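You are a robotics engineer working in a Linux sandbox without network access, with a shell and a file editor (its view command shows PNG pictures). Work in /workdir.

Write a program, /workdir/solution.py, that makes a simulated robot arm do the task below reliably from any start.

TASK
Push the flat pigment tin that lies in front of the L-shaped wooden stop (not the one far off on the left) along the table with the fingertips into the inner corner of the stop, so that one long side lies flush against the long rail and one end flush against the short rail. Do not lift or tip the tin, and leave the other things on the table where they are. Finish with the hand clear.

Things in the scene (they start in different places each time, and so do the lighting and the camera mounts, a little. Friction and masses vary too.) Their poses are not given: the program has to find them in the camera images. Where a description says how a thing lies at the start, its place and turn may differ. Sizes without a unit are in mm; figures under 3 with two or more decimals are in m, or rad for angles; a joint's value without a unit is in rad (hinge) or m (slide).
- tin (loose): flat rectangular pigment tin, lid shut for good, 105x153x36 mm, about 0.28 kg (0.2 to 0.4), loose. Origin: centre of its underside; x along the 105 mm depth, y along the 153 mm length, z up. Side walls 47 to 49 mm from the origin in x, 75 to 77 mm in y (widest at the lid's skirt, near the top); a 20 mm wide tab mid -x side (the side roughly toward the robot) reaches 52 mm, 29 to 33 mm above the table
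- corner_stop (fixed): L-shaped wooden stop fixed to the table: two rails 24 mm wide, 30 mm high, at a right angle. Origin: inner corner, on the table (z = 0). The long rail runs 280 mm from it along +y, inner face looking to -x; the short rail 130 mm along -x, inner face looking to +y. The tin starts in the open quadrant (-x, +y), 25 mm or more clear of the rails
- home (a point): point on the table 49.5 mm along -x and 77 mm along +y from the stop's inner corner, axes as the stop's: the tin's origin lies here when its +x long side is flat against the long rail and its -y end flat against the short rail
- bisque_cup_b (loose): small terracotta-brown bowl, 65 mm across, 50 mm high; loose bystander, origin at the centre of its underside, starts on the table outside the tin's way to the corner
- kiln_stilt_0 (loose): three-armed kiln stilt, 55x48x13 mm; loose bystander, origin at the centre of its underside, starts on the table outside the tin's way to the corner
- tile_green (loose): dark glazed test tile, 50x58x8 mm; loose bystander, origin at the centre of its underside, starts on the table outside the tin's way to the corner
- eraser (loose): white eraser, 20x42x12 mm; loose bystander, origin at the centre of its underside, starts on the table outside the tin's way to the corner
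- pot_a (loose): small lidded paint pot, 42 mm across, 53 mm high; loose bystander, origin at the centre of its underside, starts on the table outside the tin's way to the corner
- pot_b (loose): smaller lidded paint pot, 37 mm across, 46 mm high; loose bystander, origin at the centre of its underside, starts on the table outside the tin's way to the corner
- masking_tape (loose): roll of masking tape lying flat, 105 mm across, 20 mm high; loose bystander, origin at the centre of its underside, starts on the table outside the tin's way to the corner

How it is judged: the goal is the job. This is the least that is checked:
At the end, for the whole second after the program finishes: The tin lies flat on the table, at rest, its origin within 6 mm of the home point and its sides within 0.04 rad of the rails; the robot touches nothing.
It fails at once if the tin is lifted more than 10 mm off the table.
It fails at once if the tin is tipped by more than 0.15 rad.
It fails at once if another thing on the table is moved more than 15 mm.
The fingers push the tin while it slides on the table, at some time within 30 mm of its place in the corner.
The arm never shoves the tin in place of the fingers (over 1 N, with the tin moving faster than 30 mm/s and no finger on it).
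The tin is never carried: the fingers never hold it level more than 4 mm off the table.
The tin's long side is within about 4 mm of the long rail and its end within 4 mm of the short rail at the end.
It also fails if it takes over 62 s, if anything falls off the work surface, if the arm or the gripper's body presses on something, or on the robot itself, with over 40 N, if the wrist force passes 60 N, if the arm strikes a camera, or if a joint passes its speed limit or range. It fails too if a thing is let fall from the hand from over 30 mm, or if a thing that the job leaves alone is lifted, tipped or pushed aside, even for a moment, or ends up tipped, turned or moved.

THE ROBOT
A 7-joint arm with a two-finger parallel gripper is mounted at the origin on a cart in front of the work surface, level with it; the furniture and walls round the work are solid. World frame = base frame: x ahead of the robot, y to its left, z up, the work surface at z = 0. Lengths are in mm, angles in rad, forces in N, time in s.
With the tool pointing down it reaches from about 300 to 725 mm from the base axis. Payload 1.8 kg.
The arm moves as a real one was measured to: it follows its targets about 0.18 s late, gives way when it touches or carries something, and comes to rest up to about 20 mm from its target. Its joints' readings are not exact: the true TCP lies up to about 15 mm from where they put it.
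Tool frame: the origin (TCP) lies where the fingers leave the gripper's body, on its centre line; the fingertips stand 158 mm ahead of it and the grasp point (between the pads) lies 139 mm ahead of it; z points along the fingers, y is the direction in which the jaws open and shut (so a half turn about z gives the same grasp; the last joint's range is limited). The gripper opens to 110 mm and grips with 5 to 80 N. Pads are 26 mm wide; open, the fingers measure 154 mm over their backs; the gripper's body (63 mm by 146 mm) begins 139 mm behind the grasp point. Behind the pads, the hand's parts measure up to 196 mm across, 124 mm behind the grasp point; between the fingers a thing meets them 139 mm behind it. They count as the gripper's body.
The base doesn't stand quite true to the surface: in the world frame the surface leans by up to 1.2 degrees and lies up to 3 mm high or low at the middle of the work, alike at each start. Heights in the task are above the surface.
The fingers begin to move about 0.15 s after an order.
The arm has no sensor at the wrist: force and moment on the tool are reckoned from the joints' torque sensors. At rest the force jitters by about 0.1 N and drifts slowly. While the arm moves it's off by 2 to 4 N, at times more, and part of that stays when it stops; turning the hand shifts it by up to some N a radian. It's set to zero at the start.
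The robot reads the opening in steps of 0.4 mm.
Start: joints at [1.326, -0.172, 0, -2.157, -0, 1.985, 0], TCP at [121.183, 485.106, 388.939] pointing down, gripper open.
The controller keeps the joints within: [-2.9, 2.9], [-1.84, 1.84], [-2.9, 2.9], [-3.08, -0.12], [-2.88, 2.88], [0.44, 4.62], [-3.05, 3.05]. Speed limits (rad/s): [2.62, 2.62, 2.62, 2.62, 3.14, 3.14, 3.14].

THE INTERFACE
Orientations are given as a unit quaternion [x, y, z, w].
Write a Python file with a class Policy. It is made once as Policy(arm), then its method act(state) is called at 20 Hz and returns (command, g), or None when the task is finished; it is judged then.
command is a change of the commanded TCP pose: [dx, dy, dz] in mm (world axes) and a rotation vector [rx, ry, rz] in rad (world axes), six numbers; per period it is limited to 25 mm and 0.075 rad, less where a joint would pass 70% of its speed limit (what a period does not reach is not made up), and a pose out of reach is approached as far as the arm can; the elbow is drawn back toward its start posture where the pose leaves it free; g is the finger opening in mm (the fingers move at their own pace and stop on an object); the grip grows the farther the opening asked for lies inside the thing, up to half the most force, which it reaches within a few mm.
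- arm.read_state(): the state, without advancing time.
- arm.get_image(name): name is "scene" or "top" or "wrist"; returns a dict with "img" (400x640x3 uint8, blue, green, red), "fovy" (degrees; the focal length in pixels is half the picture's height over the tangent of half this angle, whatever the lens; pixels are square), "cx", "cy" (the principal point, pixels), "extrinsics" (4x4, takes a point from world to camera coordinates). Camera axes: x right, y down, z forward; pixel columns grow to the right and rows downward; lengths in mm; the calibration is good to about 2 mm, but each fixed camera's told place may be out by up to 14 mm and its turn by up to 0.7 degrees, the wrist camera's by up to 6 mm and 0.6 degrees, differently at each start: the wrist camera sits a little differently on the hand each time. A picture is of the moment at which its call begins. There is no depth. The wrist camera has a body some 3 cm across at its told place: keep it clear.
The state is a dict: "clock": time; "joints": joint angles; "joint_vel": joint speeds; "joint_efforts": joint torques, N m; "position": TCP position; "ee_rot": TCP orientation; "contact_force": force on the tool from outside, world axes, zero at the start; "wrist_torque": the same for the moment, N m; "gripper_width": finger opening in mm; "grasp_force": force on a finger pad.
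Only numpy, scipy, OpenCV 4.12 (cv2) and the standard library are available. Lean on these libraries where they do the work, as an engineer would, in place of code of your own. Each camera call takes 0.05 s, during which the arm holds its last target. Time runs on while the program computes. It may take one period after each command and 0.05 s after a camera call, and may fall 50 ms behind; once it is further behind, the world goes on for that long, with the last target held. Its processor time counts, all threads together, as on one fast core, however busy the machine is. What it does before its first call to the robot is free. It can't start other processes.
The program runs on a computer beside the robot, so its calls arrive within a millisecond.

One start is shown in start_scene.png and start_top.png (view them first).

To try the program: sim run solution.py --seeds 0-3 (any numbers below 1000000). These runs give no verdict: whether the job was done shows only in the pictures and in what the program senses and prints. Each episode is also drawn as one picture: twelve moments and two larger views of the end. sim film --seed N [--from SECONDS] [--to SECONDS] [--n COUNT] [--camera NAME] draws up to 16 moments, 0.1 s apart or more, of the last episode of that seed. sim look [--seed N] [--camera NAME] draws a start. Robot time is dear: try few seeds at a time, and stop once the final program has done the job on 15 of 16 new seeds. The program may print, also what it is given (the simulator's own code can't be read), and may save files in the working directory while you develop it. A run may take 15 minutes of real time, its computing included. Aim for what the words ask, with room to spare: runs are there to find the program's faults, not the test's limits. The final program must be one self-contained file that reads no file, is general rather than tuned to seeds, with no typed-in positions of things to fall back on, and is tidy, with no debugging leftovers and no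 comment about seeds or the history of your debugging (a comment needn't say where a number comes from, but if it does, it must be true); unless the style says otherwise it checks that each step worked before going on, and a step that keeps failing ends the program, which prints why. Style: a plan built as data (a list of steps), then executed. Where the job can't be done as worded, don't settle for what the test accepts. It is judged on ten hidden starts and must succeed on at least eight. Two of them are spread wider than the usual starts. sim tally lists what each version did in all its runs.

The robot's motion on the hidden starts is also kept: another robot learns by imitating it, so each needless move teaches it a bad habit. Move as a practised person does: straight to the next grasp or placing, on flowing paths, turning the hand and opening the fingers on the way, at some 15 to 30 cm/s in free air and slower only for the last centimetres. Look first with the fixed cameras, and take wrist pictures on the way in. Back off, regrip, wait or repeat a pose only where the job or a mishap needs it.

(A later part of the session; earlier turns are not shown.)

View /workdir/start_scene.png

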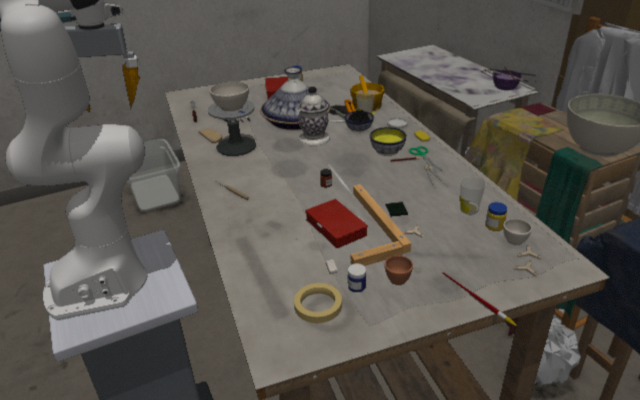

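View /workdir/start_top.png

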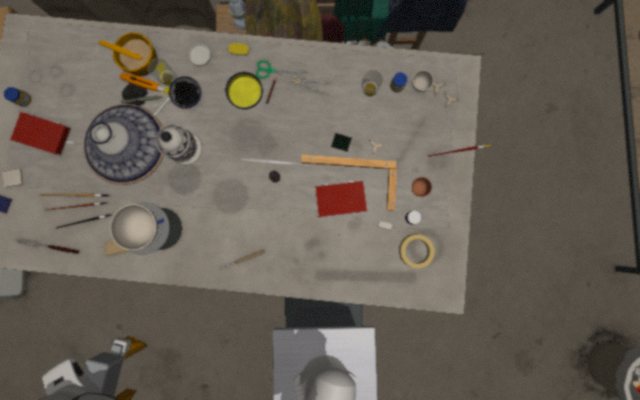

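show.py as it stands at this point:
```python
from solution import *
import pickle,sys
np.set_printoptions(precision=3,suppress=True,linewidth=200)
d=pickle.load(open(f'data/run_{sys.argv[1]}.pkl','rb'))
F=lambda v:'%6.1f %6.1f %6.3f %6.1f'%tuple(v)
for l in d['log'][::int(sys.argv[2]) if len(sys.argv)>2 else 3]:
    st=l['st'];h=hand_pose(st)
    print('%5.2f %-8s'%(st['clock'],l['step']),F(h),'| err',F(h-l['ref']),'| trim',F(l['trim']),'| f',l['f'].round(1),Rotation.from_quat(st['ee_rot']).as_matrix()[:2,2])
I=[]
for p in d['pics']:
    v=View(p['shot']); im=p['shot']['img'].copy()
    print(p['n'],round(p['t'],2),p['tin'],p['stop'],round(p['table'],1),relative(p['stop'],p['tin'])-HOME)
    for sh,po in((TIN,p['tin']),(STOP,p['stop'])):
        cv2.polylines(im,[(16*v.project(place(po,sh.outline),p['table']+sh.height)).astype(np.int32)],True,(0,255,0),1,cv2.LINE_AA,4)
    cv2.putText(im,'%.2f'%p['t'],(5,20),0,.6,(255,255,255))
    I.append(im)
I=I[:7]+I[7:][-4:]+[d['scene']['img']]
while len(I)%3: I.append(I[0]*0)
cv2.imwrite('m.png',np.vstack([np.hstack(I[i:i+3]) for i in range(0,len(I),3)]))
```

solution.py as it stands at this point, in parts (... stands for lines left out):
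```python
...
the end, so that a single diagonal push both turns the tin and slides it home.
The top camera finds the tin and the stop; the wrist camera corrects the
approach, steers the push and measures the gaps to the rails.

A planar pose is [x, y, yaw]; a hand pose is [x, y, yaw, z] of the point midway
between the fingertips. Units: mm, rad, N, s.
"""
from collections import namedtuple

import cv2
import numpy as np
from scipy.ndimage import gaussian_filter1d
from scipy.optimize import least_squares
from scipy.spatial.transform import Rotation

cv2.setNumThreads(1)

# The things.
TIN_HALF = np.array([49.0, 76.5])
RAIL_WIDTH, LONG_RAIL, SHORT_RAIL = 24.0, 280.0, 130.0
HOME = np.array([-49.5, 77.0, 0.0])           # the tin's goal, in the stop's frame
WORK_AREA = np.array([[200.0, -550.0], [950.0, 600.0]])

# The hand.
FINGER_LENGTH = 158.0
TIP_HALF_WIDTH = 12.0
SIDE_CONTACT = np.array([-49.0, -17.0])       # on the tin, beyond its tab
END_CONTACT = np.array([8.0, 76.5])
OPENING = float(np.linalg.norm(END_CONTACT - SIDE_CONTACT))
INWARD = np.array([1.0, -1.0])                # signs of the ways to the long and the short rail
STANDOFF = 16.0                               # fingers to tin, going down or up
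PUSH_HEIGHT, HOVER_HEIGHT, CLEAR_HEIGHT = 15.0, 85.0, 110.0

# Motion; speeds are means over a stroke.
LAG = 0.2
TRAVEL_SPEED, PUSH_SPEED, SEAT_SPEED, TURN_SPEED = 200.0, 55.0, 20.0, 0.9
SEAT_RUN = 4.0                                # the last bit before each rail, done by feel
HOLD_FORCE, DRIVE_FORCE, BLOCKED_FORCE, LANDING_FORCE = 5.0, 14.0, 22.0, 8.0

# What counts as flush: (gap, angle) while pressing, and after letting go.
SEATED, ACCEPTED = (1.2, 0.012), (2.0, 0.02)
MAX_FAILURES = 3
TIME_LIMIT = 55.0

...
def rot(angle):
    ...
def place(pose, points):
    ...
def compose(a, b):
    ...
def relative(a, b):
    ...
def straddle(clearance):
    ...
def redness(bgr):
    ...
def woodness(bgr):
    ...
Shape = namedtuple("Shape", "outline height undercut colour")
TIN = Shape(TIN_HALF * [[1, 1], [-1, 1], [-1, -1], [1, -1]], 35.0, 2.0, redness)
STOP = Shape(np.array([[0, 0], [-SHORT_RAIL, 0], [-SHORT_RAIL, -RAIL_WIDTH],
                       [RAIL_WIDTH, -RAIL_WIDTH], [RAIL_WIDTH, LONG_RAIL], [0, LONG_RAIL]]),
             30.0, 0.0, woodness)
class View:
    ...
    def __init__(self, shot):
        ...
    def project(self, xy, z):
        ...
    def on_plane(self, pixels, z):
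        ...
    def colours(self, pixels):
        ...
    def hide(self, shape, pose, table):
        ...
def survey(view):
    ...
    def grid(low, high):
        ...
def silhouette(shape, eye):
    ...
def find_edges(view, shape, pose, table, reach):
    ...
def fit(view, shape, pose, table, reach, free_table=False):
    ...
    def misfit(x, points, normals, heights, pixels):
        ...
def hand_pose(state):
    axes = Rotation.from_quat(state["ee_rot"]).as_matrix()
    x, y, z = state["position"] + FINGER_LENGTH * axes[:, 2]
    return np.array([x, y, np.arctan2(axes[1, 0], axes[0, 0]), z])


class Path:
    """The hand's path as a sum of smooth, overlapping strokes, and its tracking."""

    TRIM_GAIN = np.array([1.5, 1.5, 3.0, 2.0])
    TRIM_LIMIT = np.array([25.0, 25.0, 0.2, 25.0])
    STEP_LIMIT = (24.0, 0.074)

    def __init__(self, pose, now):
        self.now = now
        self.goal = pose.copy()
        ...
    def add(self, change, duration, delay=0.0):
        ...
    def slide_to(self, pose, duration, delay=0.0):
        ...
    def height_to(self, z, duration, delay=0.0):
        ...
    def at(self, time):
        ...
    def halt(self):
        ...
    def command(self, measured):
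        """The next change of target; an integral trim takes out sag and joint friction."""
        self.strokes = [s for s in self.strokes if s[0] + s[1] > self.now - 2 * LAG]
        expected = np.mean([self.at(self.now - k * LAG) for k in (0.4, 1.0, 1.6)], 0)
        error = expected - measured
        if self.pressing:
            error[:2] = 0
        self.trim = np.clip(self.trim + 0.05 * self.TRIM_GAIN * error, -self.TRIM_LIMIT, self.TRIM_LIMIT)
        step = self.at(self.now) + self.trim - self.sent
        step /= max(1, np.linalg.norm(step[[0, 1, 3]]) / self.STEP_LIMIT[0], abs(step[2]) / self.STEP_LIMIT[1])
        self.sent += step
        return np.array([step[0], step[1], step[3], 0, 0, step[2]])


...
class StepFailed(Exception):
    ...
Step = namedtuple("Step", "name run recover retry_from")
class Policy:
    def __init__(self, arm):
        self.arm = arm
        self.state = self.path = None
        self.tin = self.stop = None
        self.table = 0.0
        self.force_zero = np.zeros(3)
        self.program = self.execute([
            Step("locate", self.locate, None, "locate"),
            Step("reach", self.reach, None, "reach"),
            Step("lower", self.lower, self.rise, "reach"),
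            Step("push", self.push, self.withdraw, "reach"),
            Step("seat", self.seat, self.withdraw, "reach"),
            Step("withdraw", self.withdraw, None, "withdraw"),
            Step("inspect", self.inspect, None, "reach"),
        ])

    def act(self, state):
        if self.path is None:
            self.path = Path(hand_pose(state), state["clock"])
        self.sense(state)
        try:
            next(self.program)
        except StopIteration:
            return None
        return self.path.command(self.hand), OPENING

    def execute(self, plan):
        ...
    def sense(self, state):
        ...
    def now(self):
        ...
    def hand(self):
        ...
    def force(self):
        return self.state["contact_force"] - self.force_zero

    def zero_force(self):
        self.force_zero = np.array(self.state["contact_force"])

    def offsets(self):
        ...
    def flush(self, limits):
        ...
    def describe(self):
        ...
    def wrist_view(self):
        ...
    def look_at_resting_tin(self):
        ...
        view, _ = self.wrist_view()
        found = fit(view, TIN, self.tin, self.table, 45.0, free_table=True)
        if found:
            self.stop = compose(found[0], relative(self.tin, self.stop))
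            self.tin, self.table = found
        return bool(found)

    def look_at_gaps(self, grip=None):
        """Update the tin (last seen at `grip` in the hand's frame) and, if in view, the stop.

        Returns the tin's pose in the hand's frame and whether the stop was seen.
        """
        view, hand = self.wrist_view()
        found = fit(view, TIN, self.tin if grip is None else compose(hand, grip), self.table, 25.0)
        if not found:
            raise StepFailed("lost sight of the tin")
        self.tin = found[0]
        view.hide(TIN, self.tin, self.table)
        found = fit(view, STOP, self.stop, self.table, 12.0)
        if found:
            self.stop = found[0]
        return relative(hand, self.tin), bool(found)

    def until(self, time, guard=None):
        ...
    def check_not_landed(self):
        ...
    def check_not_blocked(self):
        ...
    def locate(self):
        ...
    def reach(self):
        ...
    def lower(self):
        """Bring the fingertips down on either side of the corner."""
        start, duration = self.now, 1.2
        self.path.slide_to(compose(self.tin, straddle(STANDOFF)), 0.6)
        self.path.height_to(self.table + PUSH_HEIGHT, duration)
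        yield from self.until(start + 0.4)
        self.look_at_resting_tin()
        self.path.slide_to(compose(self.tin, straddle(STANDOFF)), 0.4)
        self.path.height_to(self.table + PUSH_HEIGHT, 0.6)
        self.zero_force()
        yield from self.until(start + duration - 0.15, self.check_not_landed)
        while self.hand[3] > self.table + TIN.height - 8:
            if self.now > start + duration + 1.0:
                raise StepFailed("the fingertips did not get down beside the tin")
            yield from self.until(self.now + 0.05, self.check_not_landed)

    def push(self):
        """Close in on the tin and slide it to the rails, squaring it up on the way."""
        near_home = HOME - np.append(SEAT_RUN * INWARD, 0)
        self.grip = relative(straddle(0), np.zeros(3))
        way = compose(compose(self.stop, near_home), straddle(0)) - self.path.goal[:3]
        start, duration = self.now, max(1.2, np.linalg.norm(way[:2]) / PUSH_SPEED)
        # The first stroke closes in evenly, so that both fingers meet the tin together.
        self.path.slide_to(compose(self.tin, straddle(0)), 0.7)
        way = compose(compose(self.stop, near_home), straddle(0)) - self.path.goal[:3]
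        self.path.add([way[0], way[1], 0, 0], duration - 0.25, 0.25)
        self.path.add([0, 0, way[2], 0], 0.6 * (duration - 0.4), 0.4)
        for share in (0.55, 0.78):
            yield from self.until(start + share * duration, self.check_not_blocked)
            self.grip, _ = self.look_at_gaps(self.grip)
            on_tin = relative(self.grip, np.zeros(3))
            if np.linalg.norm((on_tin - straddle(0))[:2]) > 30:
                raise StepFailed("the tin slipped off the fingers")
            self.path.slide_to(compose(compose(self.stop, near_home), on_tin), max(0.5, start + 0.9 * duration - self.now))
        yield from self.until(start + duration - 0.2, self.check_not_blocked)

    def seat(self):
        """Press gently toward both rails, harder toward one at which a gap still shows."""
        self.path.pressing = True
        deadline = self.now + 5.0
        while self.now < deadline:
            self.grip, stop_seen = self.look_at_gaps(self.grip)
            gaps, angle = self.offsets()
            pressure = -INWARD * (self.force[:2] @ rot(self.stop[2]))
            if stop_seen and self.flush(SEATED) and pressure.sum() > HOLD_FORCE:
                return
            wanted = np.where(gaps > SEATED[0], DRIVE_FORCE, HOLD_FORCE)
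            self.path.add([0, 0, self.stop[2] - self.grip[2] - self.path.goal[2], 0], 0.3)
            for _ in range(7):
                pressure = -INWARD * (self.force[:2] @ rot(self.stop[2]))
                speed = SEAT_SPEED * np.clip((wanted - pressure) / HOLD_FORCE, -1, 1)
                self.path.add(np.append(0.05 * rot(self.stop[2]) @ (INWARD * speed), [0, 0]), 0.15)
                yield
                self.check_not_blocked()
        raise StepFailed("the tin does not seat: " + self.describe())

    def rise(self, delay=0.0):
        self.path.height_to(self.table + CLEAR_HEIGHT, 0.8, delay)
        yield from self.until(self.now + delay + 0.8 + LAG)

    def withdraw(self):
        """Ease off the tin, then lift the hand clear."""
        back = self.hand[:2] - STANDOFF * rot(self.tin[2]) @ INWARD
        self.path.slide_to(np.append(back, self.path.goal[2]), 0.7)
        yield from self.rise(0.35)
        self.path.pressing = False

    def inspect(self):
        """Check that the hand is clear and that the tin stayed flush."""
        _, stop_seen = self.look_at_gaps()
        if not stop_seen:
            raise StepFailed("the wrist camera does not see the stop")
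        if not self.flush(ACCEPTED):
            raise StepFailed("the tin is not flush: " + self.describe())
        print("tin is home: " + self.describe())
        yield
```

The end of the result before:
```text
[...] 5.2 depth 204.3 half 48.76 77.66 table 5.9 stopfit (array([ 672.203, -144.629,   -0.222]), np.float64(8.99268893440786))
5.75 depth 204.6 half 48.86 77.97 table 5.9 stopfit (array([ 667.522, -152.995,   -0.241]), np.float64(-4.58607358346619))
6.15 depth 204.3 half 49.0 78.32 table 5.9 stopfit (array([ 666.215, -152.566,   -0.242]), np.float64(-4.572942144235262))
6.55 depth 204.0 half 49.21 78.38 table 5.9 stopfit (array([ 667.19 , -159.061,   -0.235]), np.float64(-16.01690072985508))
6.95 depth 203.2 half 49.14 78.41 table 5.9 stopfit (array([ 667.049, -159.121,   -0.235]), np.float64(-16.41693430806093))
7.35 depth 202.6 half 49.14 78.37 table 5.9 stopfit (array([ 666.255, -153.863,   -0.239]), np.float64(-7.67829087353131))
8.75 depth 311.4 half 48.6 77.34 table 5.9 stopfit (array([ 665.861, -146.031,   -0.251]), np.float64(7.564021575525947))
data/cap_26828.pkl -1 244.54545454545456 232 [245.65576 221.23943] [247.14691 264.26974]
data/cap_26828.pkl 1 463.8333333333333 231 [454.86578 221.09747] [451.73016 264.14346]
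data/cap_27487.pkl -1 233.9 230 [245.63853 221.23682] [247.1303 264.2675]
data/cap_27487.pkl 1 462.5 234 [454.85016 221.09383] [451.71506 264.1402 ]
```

```bash
cd /workdir; cat > ed.py <<'E'
s=open('solution.py').read()
def R(a,b):
    global s
    assert s.count(a)==1,a
    s=s.replace(a,b)
R("TIN_HALF = np.array([49.0, 76.5])","TIN_HALF = np.array([48.0, 76.5])             # the lid, without tab and hinges")
R("STANDOFF = 16.0 ","STANDOFF = 19.0 ")
R("= 15.0, 85.0, 110.0","= 16.0, 85.0, 110.0")
R("200.0, 55.0, 20.0, 0.9","200.0, 65.0, 20.0, 0.9")
R("SEAT_RUN = 4.0                                # the last bit before each rail, done by feel\n","")
R("HOLD_FORCE, DRIVE_FORCE, BLOCKED_FORCE, LANDING_FORCE = 5.0, 14.0, 22.0, 8.0",
  "TOUCH_FORCE, HOLD_FORCE, DRIVE_FORCE = 3.0, 6.0, 14.0     # toward one rail\nBLOCKED_FORCE, LANDING_FORCE = 25.0, 8.0")
R("""    TRIM_GAIN = np.array([1.5, 1.5, 3.0, 2.0])
""","""    ERROR_GAIN = 0.6
    TRIM_GAIN = np.array([2.5, 2.5, 3.5, 2.5])
    TRIM_FADE_SPEED = 80.0           # at speed the error is mostly lag, not to be trimmed
""")
R('''"""The next change of target; an integral trim takes out sag and joint friction."""''','''"""The next change of target; PI feedback takes out sag and joint friction."""''')
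R("""        expected = np.mean([self.at(self.now - k * LAG) for k in (0.4, 1.0, 1.6)], 0)
        error = expected - measured
        if self.pressing:
            error[:2] = 0
        self.trim = np.clip(self.trim + 0.05 * self.TRIM_GAIN * error, -self.TRIM_LIMIT, self.TRIM_LIMIT)
        step = self.at(self.now) + self.trim - self.sent
        step /= max(1, np.linalg.norm(step[[0, 1, 3]]) / self.STEP_LIMIT[0], abs(step[2]) / self.STEP_LIMIT[1])
        self.sent += step
        return np.array([step[0], step[1], step[3], 0, 0, step[2]])
""","""        recent = np.array([self.at(self.now - k * LAG) for k in (0.5, 1.0, 1.5)])
        error = recent.mean(0) - measured
        speed = np.linalg.norm((recent[0] - recent[-1])[XYZ]) / LAG
        gain = self.TRIM_GAIN / (1 + (speed / self.TRIM_FADE_SPEED) ** 2)
        if self.pressing:
            gain[:2] = 0
        self.trim = np.clip(self.trim + PERIOD * gain * error, -self.TRIM_LIMIT, self.TRIM_LIMIT)
        step = self.at(self.now) + self.trim + self.ERROR_GAIN * error - self.sent
        step /= max(1, np.linalg.norm(step[XYZ]) / self.MAX_SHIFT, abs(step[2]) / self.MAX_TURN)
        self.sent += step
        return np.append(step[XYZ], [0, 0, step[2]])
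""")
R("STEP_LIMIT = (24.0, 0.074)","MAX_SHIFT, MAX_TURN = 24.0, 0.074")
R("LAG = 0.2\n","PERIOD, LAG = 0.05, 0.2\nXYZ = [0, 1, 3]                               # the position within a hand pose\n")
R("""        self.force_zero = np.zeros(3)
""","""        self.grip = None             # the tin's pose in the hand's frame while pushing
        self.forces = deque(maxlen=6)
        self.force_zero = np.zeros(3)
""")
R("import namedtuple","import deque, namedtuple")
R("""        self.sense(state)
        try:""","""        self.sense(state)
        self.forces.append(np.array(state["contact_force"]))
        try:""")
R("""return self.state["contact_force"] - self.force_zero""","""return np.mean(list(self.forces)[-2:], 0) - self.force_zero""")
R("""self.force_zero = np.array(self.state["contact_force"])""","""self.force_zero = np.mean(self.forces, 0)

    def pressure(self):
        \"\"\"The force with which the hand pushes toward the long and the short rail.\"\"\"
        return -INWARD * (self.force[:2] @ rot(self.stop[2]))""")
R("""self.push, self.withdraw, "reach")""","""self.push, self.withdraw, "inspect")""")
R("""self.seat, self.withdraw, "reach")""","""self.seat, self.withdraw, "inspect")""")
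a=s.index("    def look_at_gaps"); b=s.index("    def until")
s=s[:a]+'''    def look_at_gaps(self):
        """Update the tin and the stop, each by its own edges; True if the stop was seen."""
        view, hand = self.wrist_view()
        guess = self.tin if self.grip is None else compose(hand, self.grip)
        found = fit(view, TIN, guess, self.table, 35.0, free_table=True)
        if not found:
            raise StepFailed("lost sight of the tin")
        self.tin, self.table = found
        if self.grip is not None:
            self.grip = relative(hand, self.tin)
        view.hide(TIN, self.tin, self.table)
        found = fit(view, STOP, self.stop, self.table, 12.0)
        if found:
            self.stop = found[0]
        return bool(found)

'''+s[b:]
R("start, duration = self.now, 1.2","start, duration = self.now, 1.1")
a=s.index("    def push(self)")
s=s[:a]+'''    def push(self):
        """Close in on the tin and slide it to the rails, squaring it up on the way."""
        home = compose(compose(self.stop, HOME), straddle(0))
        start, duration = self.now, max(1.2, np.linalg.norm(home[:2] - self.path.goal[:2]) / PUSH_SPEED)
        self.grip = relative(straddle(0), np.zeros(3))
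        # The first stroke closes in evenly, so that both fingers meet the tin together.
        self.path.slide_to(compose(self.tin, straddle(0)), 0.7)
        way = home - self.path.goal[:3]
        self.path.add([way[0], way[1], 0, 0], duration - 0.25, 0.25)
        self.path.add([0, 0, way[2], 0], 0.75 * (duration - 0.5), 0.5)
        for share in (0.42, 0.6, 0.78):
            yield from self.until(start + max(share * duration, 0.9), self.check_not_blocked)
            self.look_at_gaps()
            on_tin = relative(self.grip, np.zeros(3))
            if np.linalg.norm((on_tin - straddle(0))[:2]) > 30:
                raise StepFailed("the tin slipped off the fingers")
            if self.offsets()[0].min() > 12:
                self.zero_force()
            left = max(0.5, start + 0.9 * duration - self.now)
            self.path.slide_to(compose(compose(self.stop, HOME), on_tin), left)
            self.path.height_to(self.table + PUSH_HEIGHT, left)
        yield from self.until(start + duration - 0.1, self.check_not_blocked)

    def seat(self):
        """Press gently toward both rails, harder toward one at which a gap still shows."""
        self.path.pressing = True
        wanted = np.full(2, HOLD_FORCE)
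        deadline = self.now + 4.0
        while self.now < deadline:
            for _ in range(7):
                speed = SEAT_SPEED * np.clip((wanted - self.pressure()) / HOLD_FORCE, -1, 1)
                self.path.add(np.append(PERIOD * rot(self.stop[2]) @ (INWARD * speed), [0, 0]), 2 * PERIOD)
                yield
                self.check_not_blocked()
            if not self.look_at_gaps():
                continue
            pressure = self.pressure()
            limits = ACCEPTED if pressure.max() > 0.8 * DRIVE_FORCE else SEATED
            if self.flush(limits) and pressure.min() > TOUCH_FORCE:
                return
            gaps, angle = self.offsets()
            wanted = np.where(gaps > SEATED[0], DRIVE_FORCE, HOLD_FORCE)
            if abs(angle) > SEATED[1]:
                self.path.add([0, 0, -0.7 * angle, 0], 0.3)
        raise StepFailed("the tin does not seat: " + self.describe())

    def rise(self):
        """Lift the hand clear of everything on the table."""
        duration = 0.7
        self.path.height_to(self.table + CLEAR_HEIGHT, duration)
        yield from self.until(self.now + duration + LAG)

    def withdraw(self):
        """Ease off the tin, and rise once both fingers have left it."""
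        if self.grip is not None:
            start, touching = self.now, self.hand
            self.tin, self.grip = compose(touching, self.grip), None
            axes = rot(self.tin[2])
            self.path.slide_to(np.append(touching[:2] - STANDOFF * axes @ INWARD, touching[2]), 0.6)
            yield from self.until(start + 0.4)
            self.path.pressing = False
            while (INWARD * ((touching - self.hand)[:2] @ axes)).min() < 2 and self.now < start + 1.2:
                yield
        yield from self.rise()

    def inspect(self):
        """Check that the tin stayed flush and that the hand is clear of it."""
        if not self.look_at_gaps():
            raise StepFailed("the wrist camera does not see the stop")
        if not self.flush(ACCEPTED):
            raise StepFailed("the tin is not flush: " + self.describe())
        if self.hand[3] < self.table + TIN.height + 20:
            raise StepFailed("the hand did not come clear")
        print("tin is home: " + self.describe())
        yield
'''
R("self.until(self.now + 0.05, self","self.until(self.now + PERIOD, self")
open('solution.py','w').write(s)
E
python3 ed.py; cat solution.py dbg_tail.py > dbg.py; sim run dbg.py --seeds 1,11,13,35; python3 show.py 27487
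```

View /workdir/m.png

```text
seed 1: ran (14.7 s)
  peaks (forces smoothed over 0.04 s; joint_speed as a share of its limit): {'wrist_N': 10.11, 'joint_speed': 0.22}
  printed:
    inspect failed: the tin is not flush: gaps 1.0 mm (long rail) and 3.8 mm (short rail), angle -0.038 rad
    tin is home: gaps -1.7 mm (long rail) and -0.4 mm (short rail), angle -0.001 rad
    key 27487
seed 11: ran (9.6 s)
  peaks (forces smoothed over 0.04 s; joint_speed as a share of its limit): {'wrist_N': 9.07, 'joint_speed': 0.24}
  printed:
    tin is home: gaps -1.7 mm (long rail) and -0.5 mm (short rail), angle 0.002 rad
    key 7630
seed 13: ran (9.6 s)
  peaks (forces smoothed over 0.04 s; joint_speed as a share of its limit): {'wrist_N': 7.3, 'joint_speed': 0.27}
  printed:
    tin is home: gaps -1.6 mm (long rail) and -0.2 mm (short rail), angle 0.001 rad
    key 37778
seed 35: ran (9.85 s)
  peaks (forces smoothed over 0.04 s; joint_speed as a share of its limit): {'wrist_N': 9.26, 'joint_speed': 0.27}
  printed:
    tin is home: gaps -1.8 mm (long rail) and -0.6 mm (short rail), angle -0.001 rad
    key 1461
seed 1 drawn, picture: /workdir/pics/film_8_1.png
seed 11 drawn, picture: /workdir/pics/film_8_11.png
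seed 13 drawn, picture: /workdir/pics/film_8_13.png
seed 35 drawn, picture: /workdir/pics/film_8_35.png
4 run
 0.00 locate    121.0  484.4  1.326  226.5 | err    0.0    0.0  0.000    0.0 | trim    0.0   -0.0  0.000    0.0 | f [0. 0. 0.] [-0.002 -0.008]
 0.20 reach     121.0  484.4  1.326  226.5 | err    0.0    0.0 -0.000    0.0 | trim   -0.0    0.0  0.000   -0.0 | f [-0.1 -0.  -0. ] [-0.002 -0.008]
 0.35 reach     121.1  484.4  1.326  226.5 | err   -0.2    0.3  0.001    0.1 | trim    0.2   -0.2 -0.001   -0.1 | f [-0.2  0.2 -0. ] [-0.002 -0.008]
 0.50 reach     123.4  482.6  1.319  225.2 | err   -1.9    3.7  0.014    0.5 | trim    0.7   -1.0 -0.006   -0.3 | f [-1.   1.4  0.9] [-0.003 -0.011]
 0.65 reach     132.2  473.0  1.276  219.8 | err   -1.7    5.3  0.016   -1.4 | trim    1.0   -1.9 -0.010   -0.2 | f [0.3 2.9 0.3] [-0.009 -0.022]
 0.80 reach     146.6  455.7  1.207  213.6 | err   -0.4    4.9  0.013   -2.2 | trim    1.1   -2.3 -0.011   -0.1 | f [-1.   1.4 -0.6] [-0.015 -0.029]
 0.95 reach     163.8  433.7  1.122  208.5 | err   -0.2    5.2  0.014   -0.4 | trim    1.2   -2.6 -0.013   -0.0 | f [-1.9  3.2  0.3] [-0.02 -0.03]
 1.10 reach     184.4  407.0  1.019  201.6 | err   -0.3    5.4  0.016    1.2 | trim    1.2   -2.9 -0.014   -0.1 | f [-0.6  0.3 -0.5] [-0.021 -0.029]
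 1.25 reach     208.5  375.4  0.900  191.6 | err    0.1    4.6  0.018    1.0 | trim    1.2   -3.0 -0.014   -0.1 | f [-1.5  0.7  0.6] [-0.021 -0.028]
 1.40 reach     234.8  340.3  0.769  180.3 | err    0.4    3.4  0.019    0.4 | trim    1.2   -3.1 -0.015   -0.1 | f [-2.  -0.9  0.3] [-0.023 -0.027]
 1.55 reach     262.2  303.6  0.630  169.3 | err    0.1    2.6  0.020    0.7 | trim    1.2   -3.2 -0.016   -0.1 | f [-2.4  1.5 -0. ] [-0.024 -0.024]
 1.70 reach     290.0  266.0  0.485  158.3 | err   -0.6    2.2  0.021    1.4 | trim    1.2   -3.3 -0.016   -0.1 | f [-3.7 -0.1  0.2] [-0.024 -0.019]
 1.85 reach     317.5  228.2  0.340  147.2 | err   -1.8    1.6  0.021    2.1 | trim    1.3   -3.3 -0.017   -0.2 | f [-4.3  0.8 -0.5] [-0.022 -0.012]
 2.00 reach     343.2  191.4  0.198  137.9 | err   -4.1    1.1  0.020    4.2 | trim    1.3   -3.3 -0.018   -0.3 | f [-4.8  0.6  1.5] [-0.019 -0.002]
 2.15 reach     368.1  157.7  0.063  127.6 | err   -5.6    1.8  0.019    4.7 | trim    1.5   -3.3 -0.018   -0.4 | f [-5.9  1.8 -0.4] [-0.014  0.007]
 2.30 reach     389.6  125.1 -0.060  114.3 | err   -8.3    0.7  0.020    1.3 | trim    1.7   -3.4 -0.019   -0.5 | f [-7.3  1.9 -0.3] [-0.01   0.009]
 2.45 reach     410.7   94.7 -0.168  104.8 | err   -8.5   -2.0  0.020    0.6 | trim    2.0   -3.3 -0.020   -0.5 | f [-6.3  1.9 -1.1] [-0.008  0.001]
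 2.65 lower     436.1   65.3 -0.287   97.1 | err   -6.0   -1.6  0.017    2.3 | trim    2.4   -3.1 -0.021   -0.6 | f [-6.4  1.6  0.7] [-0.008 -0.004]
 2.80 lower     448.7   50.9 -0.351   91.0 | err   -5.9    0.3  0.016    1.3 | trim    2.9   -3.1 -0.023   -0.7 | f [-7.4  4.5 -0.8] [-0.009 -0.006]
 2.95 lower     459.5   36.7 -0.403   84.4 | err   -5.3   -0.4  0.005    0.8 | trim    3.5   -3.0 -0.024   -0.9 | f [-9.   3.   0.8] [-0.01  -0.006]
 3.15 lower     471.1   20.0 -0.449   73.9 | err   -4.3   -2.3 -0.022    2.9 | trim    4.1   -2.7 -0.021   -1.2 | f [1.1 1.  0.1] [-0.01 -0.01]
 3.30 lower     476.8   14.3 -0.447   62.4 | err   -3.1   -1.6 -0.019    3.4 | trim    4.6   -2.3 -0.016   -1.8 | f [-0.1 -1.   0.8] [-0.009 -0.008]
 3.45 lower     479.1   11.4 -0.443   47.6 | err   -2.1   -3.1 -0.014    1.4 | trim    5.0   -1.8 -0.012   -2.2 | f [ 0.5 -0.1  1.1] [-0.01 -0.01]
 3.60 push      479.6   12.0 -0.443   34.4 | err   -1.8   -2.5 -0.012   -0.6 | trim    5.3   -1.2 -0.008   -2.1 | f [ 2.1  0.3 -0.6] [-0.014 -0.013]
 3.75 push      479.6   13.4 -0.440   25.7 | err   -1.9   -1.1 -0.009   -1.6 | trim    5.9   -0.8 -0.004   -1.5 | f [ 1.   1.1 -1.9] [-0.017 -0.015]
 3.90 push      480.0   12.9 -0.437   22.7 | err   -2.5   -0.8 -0.007   -1.9 | trim    6.8   -0.6 -0.001   -0.7 | f [-0.6  1.6 -0.8] [-0.018 -0.016]
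 4.05 push      485.9    9.4 -0.435   24.6 | err   -1.5   -0.4 -0.004   -0.0 | trim    7.5   -0.6  0.002   -0.4 | f [-0.9  1.2 -0.7] [-0.012 -0.014]
 4.20 push      496.0    3.1 -0.434   26.8 | err    0.2   -0.3 -0.003    2.2 | trim    7.7   -0.5  0.003   -0.7 | f [-0.  -0.8 -0.1] [-0.002 -0.012]
 4.35 push      505.8   -4.9 -0.434   26.1 | err    0.1   -0.8 -0.004    1.5 | trim    7.6   -0.4  0.004   -1.1 | f [-2.2  1.2 -0.9] [ 0.003 -0.012]
 4.50 push      514.6  -11.5 -0.431   24.0 | err    0.1   -0.9 -0.003   -0.6 | trim    7.6   -0.2  0.005   -1.1 | f [-0.3 -1.4  0.6] [ 0.006 -0.013]
 4.70 push      527.1  -18.3 -0.422   24.0 | err    1.0    0.7 -0.003   -0.6 | trim    7.4   -0.2  0.006   -0.9 | f [-0.2  0.4  0.3] [ 0.011 -0.015]
 4.85 push      536.3  -25.2 -0.413   24.6 | err   -0.3    1.2 -0.002    0.0 | trim    7.4   -0.5  0.006   -0.9 | f [ 1.5 -0.5  1.8] [ 0.011 -0.015]
 5.05 push      551.9  -38.5 -0.406   24.9 | err   -0.4   -0.9 -0.002    0.2 | trim    7.5   -0.5  0.006   -0.9 | f [-0.   0.1  0.5] [ 0.011 -0.016]
 5.20 push      563.3  -46.5 -0.406   25.0 | err   -1.0   -0.4 -0.002    0.2 | trim    7.6   -0.3  0.007   -0.9 | f [0.3 0.9 1.1] [ 0.011 -0.016]
 5.35 push      575.5  -54.2 -0.407   25.3 | err   -0.0    0.2 -0.000    0.3 | trim    7.6   -0.3  0.007   -1.0 | f [-0.1 -1.3 -0.2] [ 0.01  -0.017]
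 5.55 push      588.9  -63.9 -0.408   25.3 | err    0.8   -0.2 -0.001   -0.2 | trim    7.4   -0.3  0.007   -1.0 | f [ 0.3 -0.4 -0.6] [ 0.01  -0.018]
 5.70 seat      596.2  -69.5 -0.409   25.6 | err    1.5   -0.6 -0.001   -0.3 | trim    7.2   -0.2  0.008   -0.9 | f [-1.1 -1.1 -0.1] [ 0.01  -0.018]
 5.85 seat      599.2  -71.8 -0.410   25.4 | err    0.8    0.2 -0.003   -0.9 | trim    7.2   -0.2  0.009   -0.7 | f [-2.  -1.4  1. ] [ 0.005 -0.015]
 6.00 seat      599.4  -72.0 -0.410   25.7 | err   -1.4    2.4 -0.005   -1.0 | trim    7.2   -0.2  0.011   -0.4 | f [-3.8 -0.   0.2] [ 0.    -0.011]
 6.20 seat      599.5  -72.4 -0.408   25.7 | err   -4.6    5.5 -0.004   -1.0 | trim    7.2   -0.2  0.013   -0.0 | f [-5.2  1.9  0.4] [-0.009 -0.006]
 6.35 seat      599.6  -72.6 -0.408   25.8 | err   -5.8    6.9 -0.003   -1.0 | trim    7.2   -0.2  0.015    0.4 | f [-6.8  2.8  0.4] [-0.016 -0.002]
 6.55 withdraw  599.6  -72.9 -0.407   25.8 | err   -7.3    8.9 -0.003   -1.0 | trim    7.2   -0.2  0.016    0.7 | f [-6.2  4.1  0.9] [-0.023  0.003]
 6.70 withdraw  599.6  -72.9 -0.407   25.8 | err   -7.5    9.6 -0.003   -1.0 | trim    7.2   -0.2  0.018    1.1 | f [-6.1  4.1  1.4] [-0.025  0.006]
 6.85 withdraw  599.5  -72.6 -0.407   25.7 | err   -3.2    6.3 -0.002   -1.1 | trim    7.2   -0.2  0.019    1.4 | f [-6.   1.9  2. ] [-0.025  0.007]
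 7.00 withdraw  598.2  -71.9 -0.403   25.0 | err    5.9   -2.0  0.003   -1.8 | trim    6.7   -0.3  0.019    1.6 | f [ 1.1 -1.7  0.7] [-0.027  0.006]
 7.15 withdraw  594.7  -65.9 -0.391   22.8 | err   12.8   -4.9  0.016   -3.9 | trim    4.7    0.5  0.016    2.2 | f [ 1.3 -3.2 -1.1] [-0.021  0.005]
 7.30 withdraw  585.4  -57.0 -0.387   22.3 | err    7.8    0.4  0.020   -4.4 | trim    1.8    0.8  0.007    3.8 | f [ 0.1 -1.6 -2.4] [-0.021  0.008]
 7.45 withdraw  582.2  -54.3 -0.394   30.7 | err    4.6    3.0  0.013   -6.4 | trim    1.0    0.3  0.002    5.2 | f [-1.7 -1.1 -3.3] [-0.014  0.008]
 7.60 withdraw  584.5  -55.0 -0.396   53.2 | err    6.9    2.3  0.011  -10.4 | trim    0.6    0.1  0.002    5.8 | f [ 1.3 -1.  -3.7] [-0.     0.007]
 7.75 withdraw  582.4  -55.1 -0.396   87.3 | err    4.8    2.3  0.011   -7.5 | trim    0.3    0.0  0.001    6.3 | f [ 2.  -2.4 -0.4] [0.001 0.008]
 7.90 withdraw  581.7  -55.1 -0.397  119.4 | err    4.1    2.3  0.010    2.4 | trim   -0.2   -0.3 -0.001    6.0 | f [ 0.9 -1.9 -0.1] [0.01 0.01]
 8.10 reach     581.4  -56.0 -0.399  129.8 | err    3.8    1.4  0.008    8.1 | trim   -1.6   -0.8 -0.005    3.1 | f [ 1.8 -2.2  0.3] [0.016 0.01 ]
 8.25 reach     577.8  -56.3 -0.401  123.6 | err    0.2    1.1  0.006    1.9 | trim   -2.1   -1.2 -0.009    1.5 | f [ 0.2 -0.3 -0.9] [0.005 0.01 ]
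 8.45 lower     575.1  -55.1 -0.405  117.4 | err   -1.5    0.8  0.003    0.6 | trim   -1.8   -1.5 -0.011    1.3 | f [ 0.4 -1.6 -1.6] [-0.006  0.011]
 8.60 lower     573.5  -52.9 -0.406  113.4 | err   -1.4    0.6  0.002    4.6 | trim   -1.5   -1.6 -0.011    0.4 | f [ 0.3 -1.3  0.2] [-0.012  0.012]
 8.75 lower     572.3  -50.2 -0.408  103.0 | err   -1.1    0.9  0.002    5.3 | trim   -1.2   -1.8 -0.012   -0.7 | f [ 0.8 -0.7 -0.3] [-0.012  0.011]
 8.95 lower     570.0  -48.6 -0.408   81.6 | err   -2.4    1.0  0.002    1.4 | trim   -0.9   -2.0 -0.012   -1.2 | f [-0.4  0.4 -2.2] [-0.015  0.01 ]
 9.10 lower     570.2  -49.3 -0.409   67.8 | err   -2.3    0.3  0.002    1.3 | trim   -0.5   -2.1 -0.013   -1.4 | f [ 0.8 -1.4 -1. ] [-0.015  0.009]
 9.25 lower     571.1  -49.9 -0.410   54.3 | err   -1.5   -0.6  0.001    2.4 | trim   -0.2   -2.0 -0.013   -1.7 | f [ 0.5  0.4 -0.7] [-0.014  0.007]
 9.40 lower     571.2  -49.4 -0.410   40.5 | err   -1.4   -0.3  0.001    1.4 | trim    0.0   -1.9 -0.013   -1.9 | f [-0.4  0.4 -1.9] [-0.015  0.006]
 9.55 push      570.8  -48.8 -0.410   29.4 | err   -1.8    0.2  0.001   -1.0 | trim    0.5   -2.0 -0.014   -1.7 | f [ 0.8  0.8 -0.9] [-0.017  0.006]
 9.70 push      570.5  -49.1 -0.410   24.5 | err   -2.3    0.2  0.001   -2.7 | trim    1.3   -2.1 -0.014   -0.6 | f [ 1.3  1.  -0.2] [-0.019  0.006]
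 9.85 push      571.8  -51.0 -0.413   25.3 | err   -4.9    1.1 -0.003   -1.9 | trim    2.8   -2.5 -0.014    0.1 | f [-0.9  0.4 -0.9] [-0.016  0.006]
10.00 push      579.3  -55.8 -0.420   28.9 | err   -4.0    1.5 -0.009    1.7 | trim    4.0   -2.9 -0.012    0.0 | f [-0.4  0.  -2.4] [-0.005  0.005]
10.15 push      589.5  -62.3 -0.428   30.0 | err   -0.6    0.7 -0.017    2.7 | trim    4.3   -3.1 -0.006   -0.7 | f [ 1.6 -0.1  0.2] [0.005 0.003]
10.30 push      594.5  -67.3 -0.420   26.6 | err    0.6   -0.4 -0.017   -0.6 | trim    4.0   -3.0  0.003   -0.9 | f [ 1.2 -0.1 -1.9] [0.005 0.001]
10.60 seat      595.1  -68.4 -0.390   24.1 | err    0.7    1.0 -0.015   -3.1 | trim    3.9   -3.0  0.009    0.3 | f [ 0.8  1.1 -0.6] [0.003 0.002]
10.75 seat      596.1  -69.7 -0.377   24.9 | err    1.3    0.9 -0.006   -2.3 | trim    3.9   -3.0  0.014    1.3 | f [ 0.7 -0.1 -1.7] [0.005 0.002]
10.90 seat      596.9  -72.5 -0.366   26.1 | err   -1.4    1.2 -0.003   -1.1 | trim    3.9   -3.0  0.016    1.7 | f [ 1.   0.7 -2. ] [0.005 0.002]
11.10 seat      597.3  -74.3 -0.360   26.2 | err   -6.2    3.2 -0.006   -1.1 | trim    3.9   -3.0  0.018    2.1 | f [-1.7  2.  -1.8] [-0.003  0.005]
11.25 seat      597.3  -74.6 -0.359   26.2 | err   -8.4    4.3 -0.005   -1.0 | trim    3.9   -3.0  0.021    2.5 | f [-3.6  2.  -1.4] [-0.013  0.007]
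11.45 seat      597.4  -74.8 -0.358   26.3 | err  -12.2    5.8 -0.005   -1.0 | trim    3.9   -3.0  0.023    2.8 | f [-4.8  2.6 -0. ] [-0.026  0.009]
11.60 seat      597.4  -75.0 -0.358   26.3 | err  -13.4    6.6 -0.005   -0.9 | trim    3.9   -3.0  0.026    3.2 | f [-5.7  3.5  0. ] [-0.034  0.011]
11.80 withdraw  597.3  -75.2 -0.357   26.4 | err  -15.1    8.0 -0.004   -0.9 | trim    3.9   -3.0  0.028    3.5 | f [-7.1  3.8 -0.3] [-0.041  0.013]
11.95 withdraw  597.3  -75.2 -0.357   26.4 | err  -15.7    8.6 -0.003   -0.9 | trim    3.9   -3.0  0.030    3.8 | f [-7.   3.3 -0.1] [-0.044  0.014]
12.10 withdraw  597.2  -74.9 -0.356   26.3 | err  -10.3    5.4 -0.003   -1.0 | trim    3.9   -3.0  0.031    4.0 | f [-6.4  1.   0.6] [-0.045  0.015]
12.25 withdraw  596.0  -74.4 -0.352   25.8 | err    1.8   -2.7  0.003   -1.4 | trim    4.2   -3.0  0.031    4.2 | f [-1.  -1.7 -0.1] [-0.044  0.012]
12.40 withdraw  593.3  -70.2 -0.342   24.8 | err   12.4   -7.0  0.014   -2.5 | trim    2.8   -2.1  0.028    4.6 | f [ 1.4 -2.  -1.1] [-0.027  0.009]
12.55 withdraw  583.1  -60.7 -0.330   24.7 | err    7.7   -1.1  0.027   -2.5 | trim    0.1   -1.4  0.018    5.6 | f [ 1.1 -0.4 -1. ] [-0.022  0.011]
12.70 withdraw  577.8  -57.4 -0.333   32.7 | err    2.4    2.2  0.024   -4.8 | trim   -0.5   -1.7  0.011    6.6 | f [-1.1  0.4 -2.4] [-0.016  0.01 ]
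12.85 withdraw  580.9  -58.5 -0.340   54.6 | err    5.5    1.1  0.017   -9.2 | trim   -0.8   -1.7  0.010    7.2 | f [ 1.7  0.5 -3.1] [-0.001  0.009]
13.00 withdraw  579.6  -58.5 -0.341   87.8 | err    4.2    1.2  0.017   -6.9 | trim   -1.0   -1.8  0.009    7.6 | f [ 0.7 -2.7 -1. ] [0.001 0.009]
13.15 withdraw  578.9  -58.1 -0.341  119.5 | err    3.6    1.6  0.016    2.9 | trim   -1.5   -2.0  0.006    7.3 | f [ 0.1 -1.1  0.9] [0.009 0.009]
13.35           578.6  -58.0 -0.344  130.2 | err    3.3    1.6  0.014    9.0 | trim   -2.2   -2.3  0.001    5.3 | f [1.8 0.2 0. ] [0.016 0.009]
top 0.0 [522.111 -12.702   0.122] [ 681.062 -145.161    0.175] 0.0 [-83.977  81.096  -0.053]
wrist 2.55 [536.826 -34.289   0.12 ] [ 695.415 -167.181    0.172] 8.3 [-83.977  81.096  -0.053]
wrist 3.0 [537.294 -34.265   0.117] [ 695.531 -167.576    0.17 ] 8.6 [-83.977  81.096  -0.053]
wrist 4.55 [550.246 -41.048   0.163] [ 695.531 -167.576    0.17 ] 9.1 [-72.356  72.225  -0.006]
wrist 4.95 [576.899 -58.917   0.184] [ 696.255 -166.855    0.184] 9.8 [-48.13   50.926   0.   ]
wrist 5.35 [608.634 -81.276   0.186] [ 695.364 -166.66     0.188] 10.8 [-19.746  23.088  -0.002]
wrist 6.05 [632.29  -99.105   0.173] [ 692.979 -165.758    0.179] 11.7 [ 1.638 -0.613 -0.006]
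wrist 6.45 [632.467 -99.644   0.172] [ 693.092 -166.332    0.178] 11.7 [ 1.634 -0.636 -0.006]
wrist 8.0 [629.1   -97.413   0.137] [ 692.888 -168.16     0.175] 11.0 [-0.983  3.781 -0.038]
wrist 8.35 [629.316 -97.315   0.136] [ 693.038 -168.122    0.174] 11.2 [-0.983  3.781 -0.038]
wrist 8.8 [629.366 -96.78    0.137] [ 693.094 -167.581    0.174] 11.2 [-0.983  3.781 -0.038]
wrist 10.35 [629.169 -95.347   0.142] [ 694.344 -164.813    0.188] 11.3 [-1.535  3.43  -0.046]
wrist 10.4 [629.169 -95.347   0.142] [ 694.344 -164.813    0.188] 11.3 [-1.535  3.43  -0.046]
wrist 10.45 [629.169 -95.347   0.142] [ 694.344 -164.813    0.188] 11.3 [-1.535  3.43  -0.046]
wrist 10.9 [631.906 -98.213   0.173] [ 692.698 -165.985    0.179] 11.2 [ 1.737  0.508 -0.006]
wrist 11.3 [632.326 -99.808   0.173] [ 692.952 -166.626    0.178] 11.1 [ 1.671 -0.498 -0.005]
wrist 11.7 [ 632.503 -100.218    0.172] [ 693.179 -166.938    0.178] 11.2 [ 1.609 -0.583 -0.006]
wrist 13.25 [ 631.954 -101.419    0.171] [ 692.148 -168.738    0.172] 10.7 [ 1.744 -0.354 -0.001]
```

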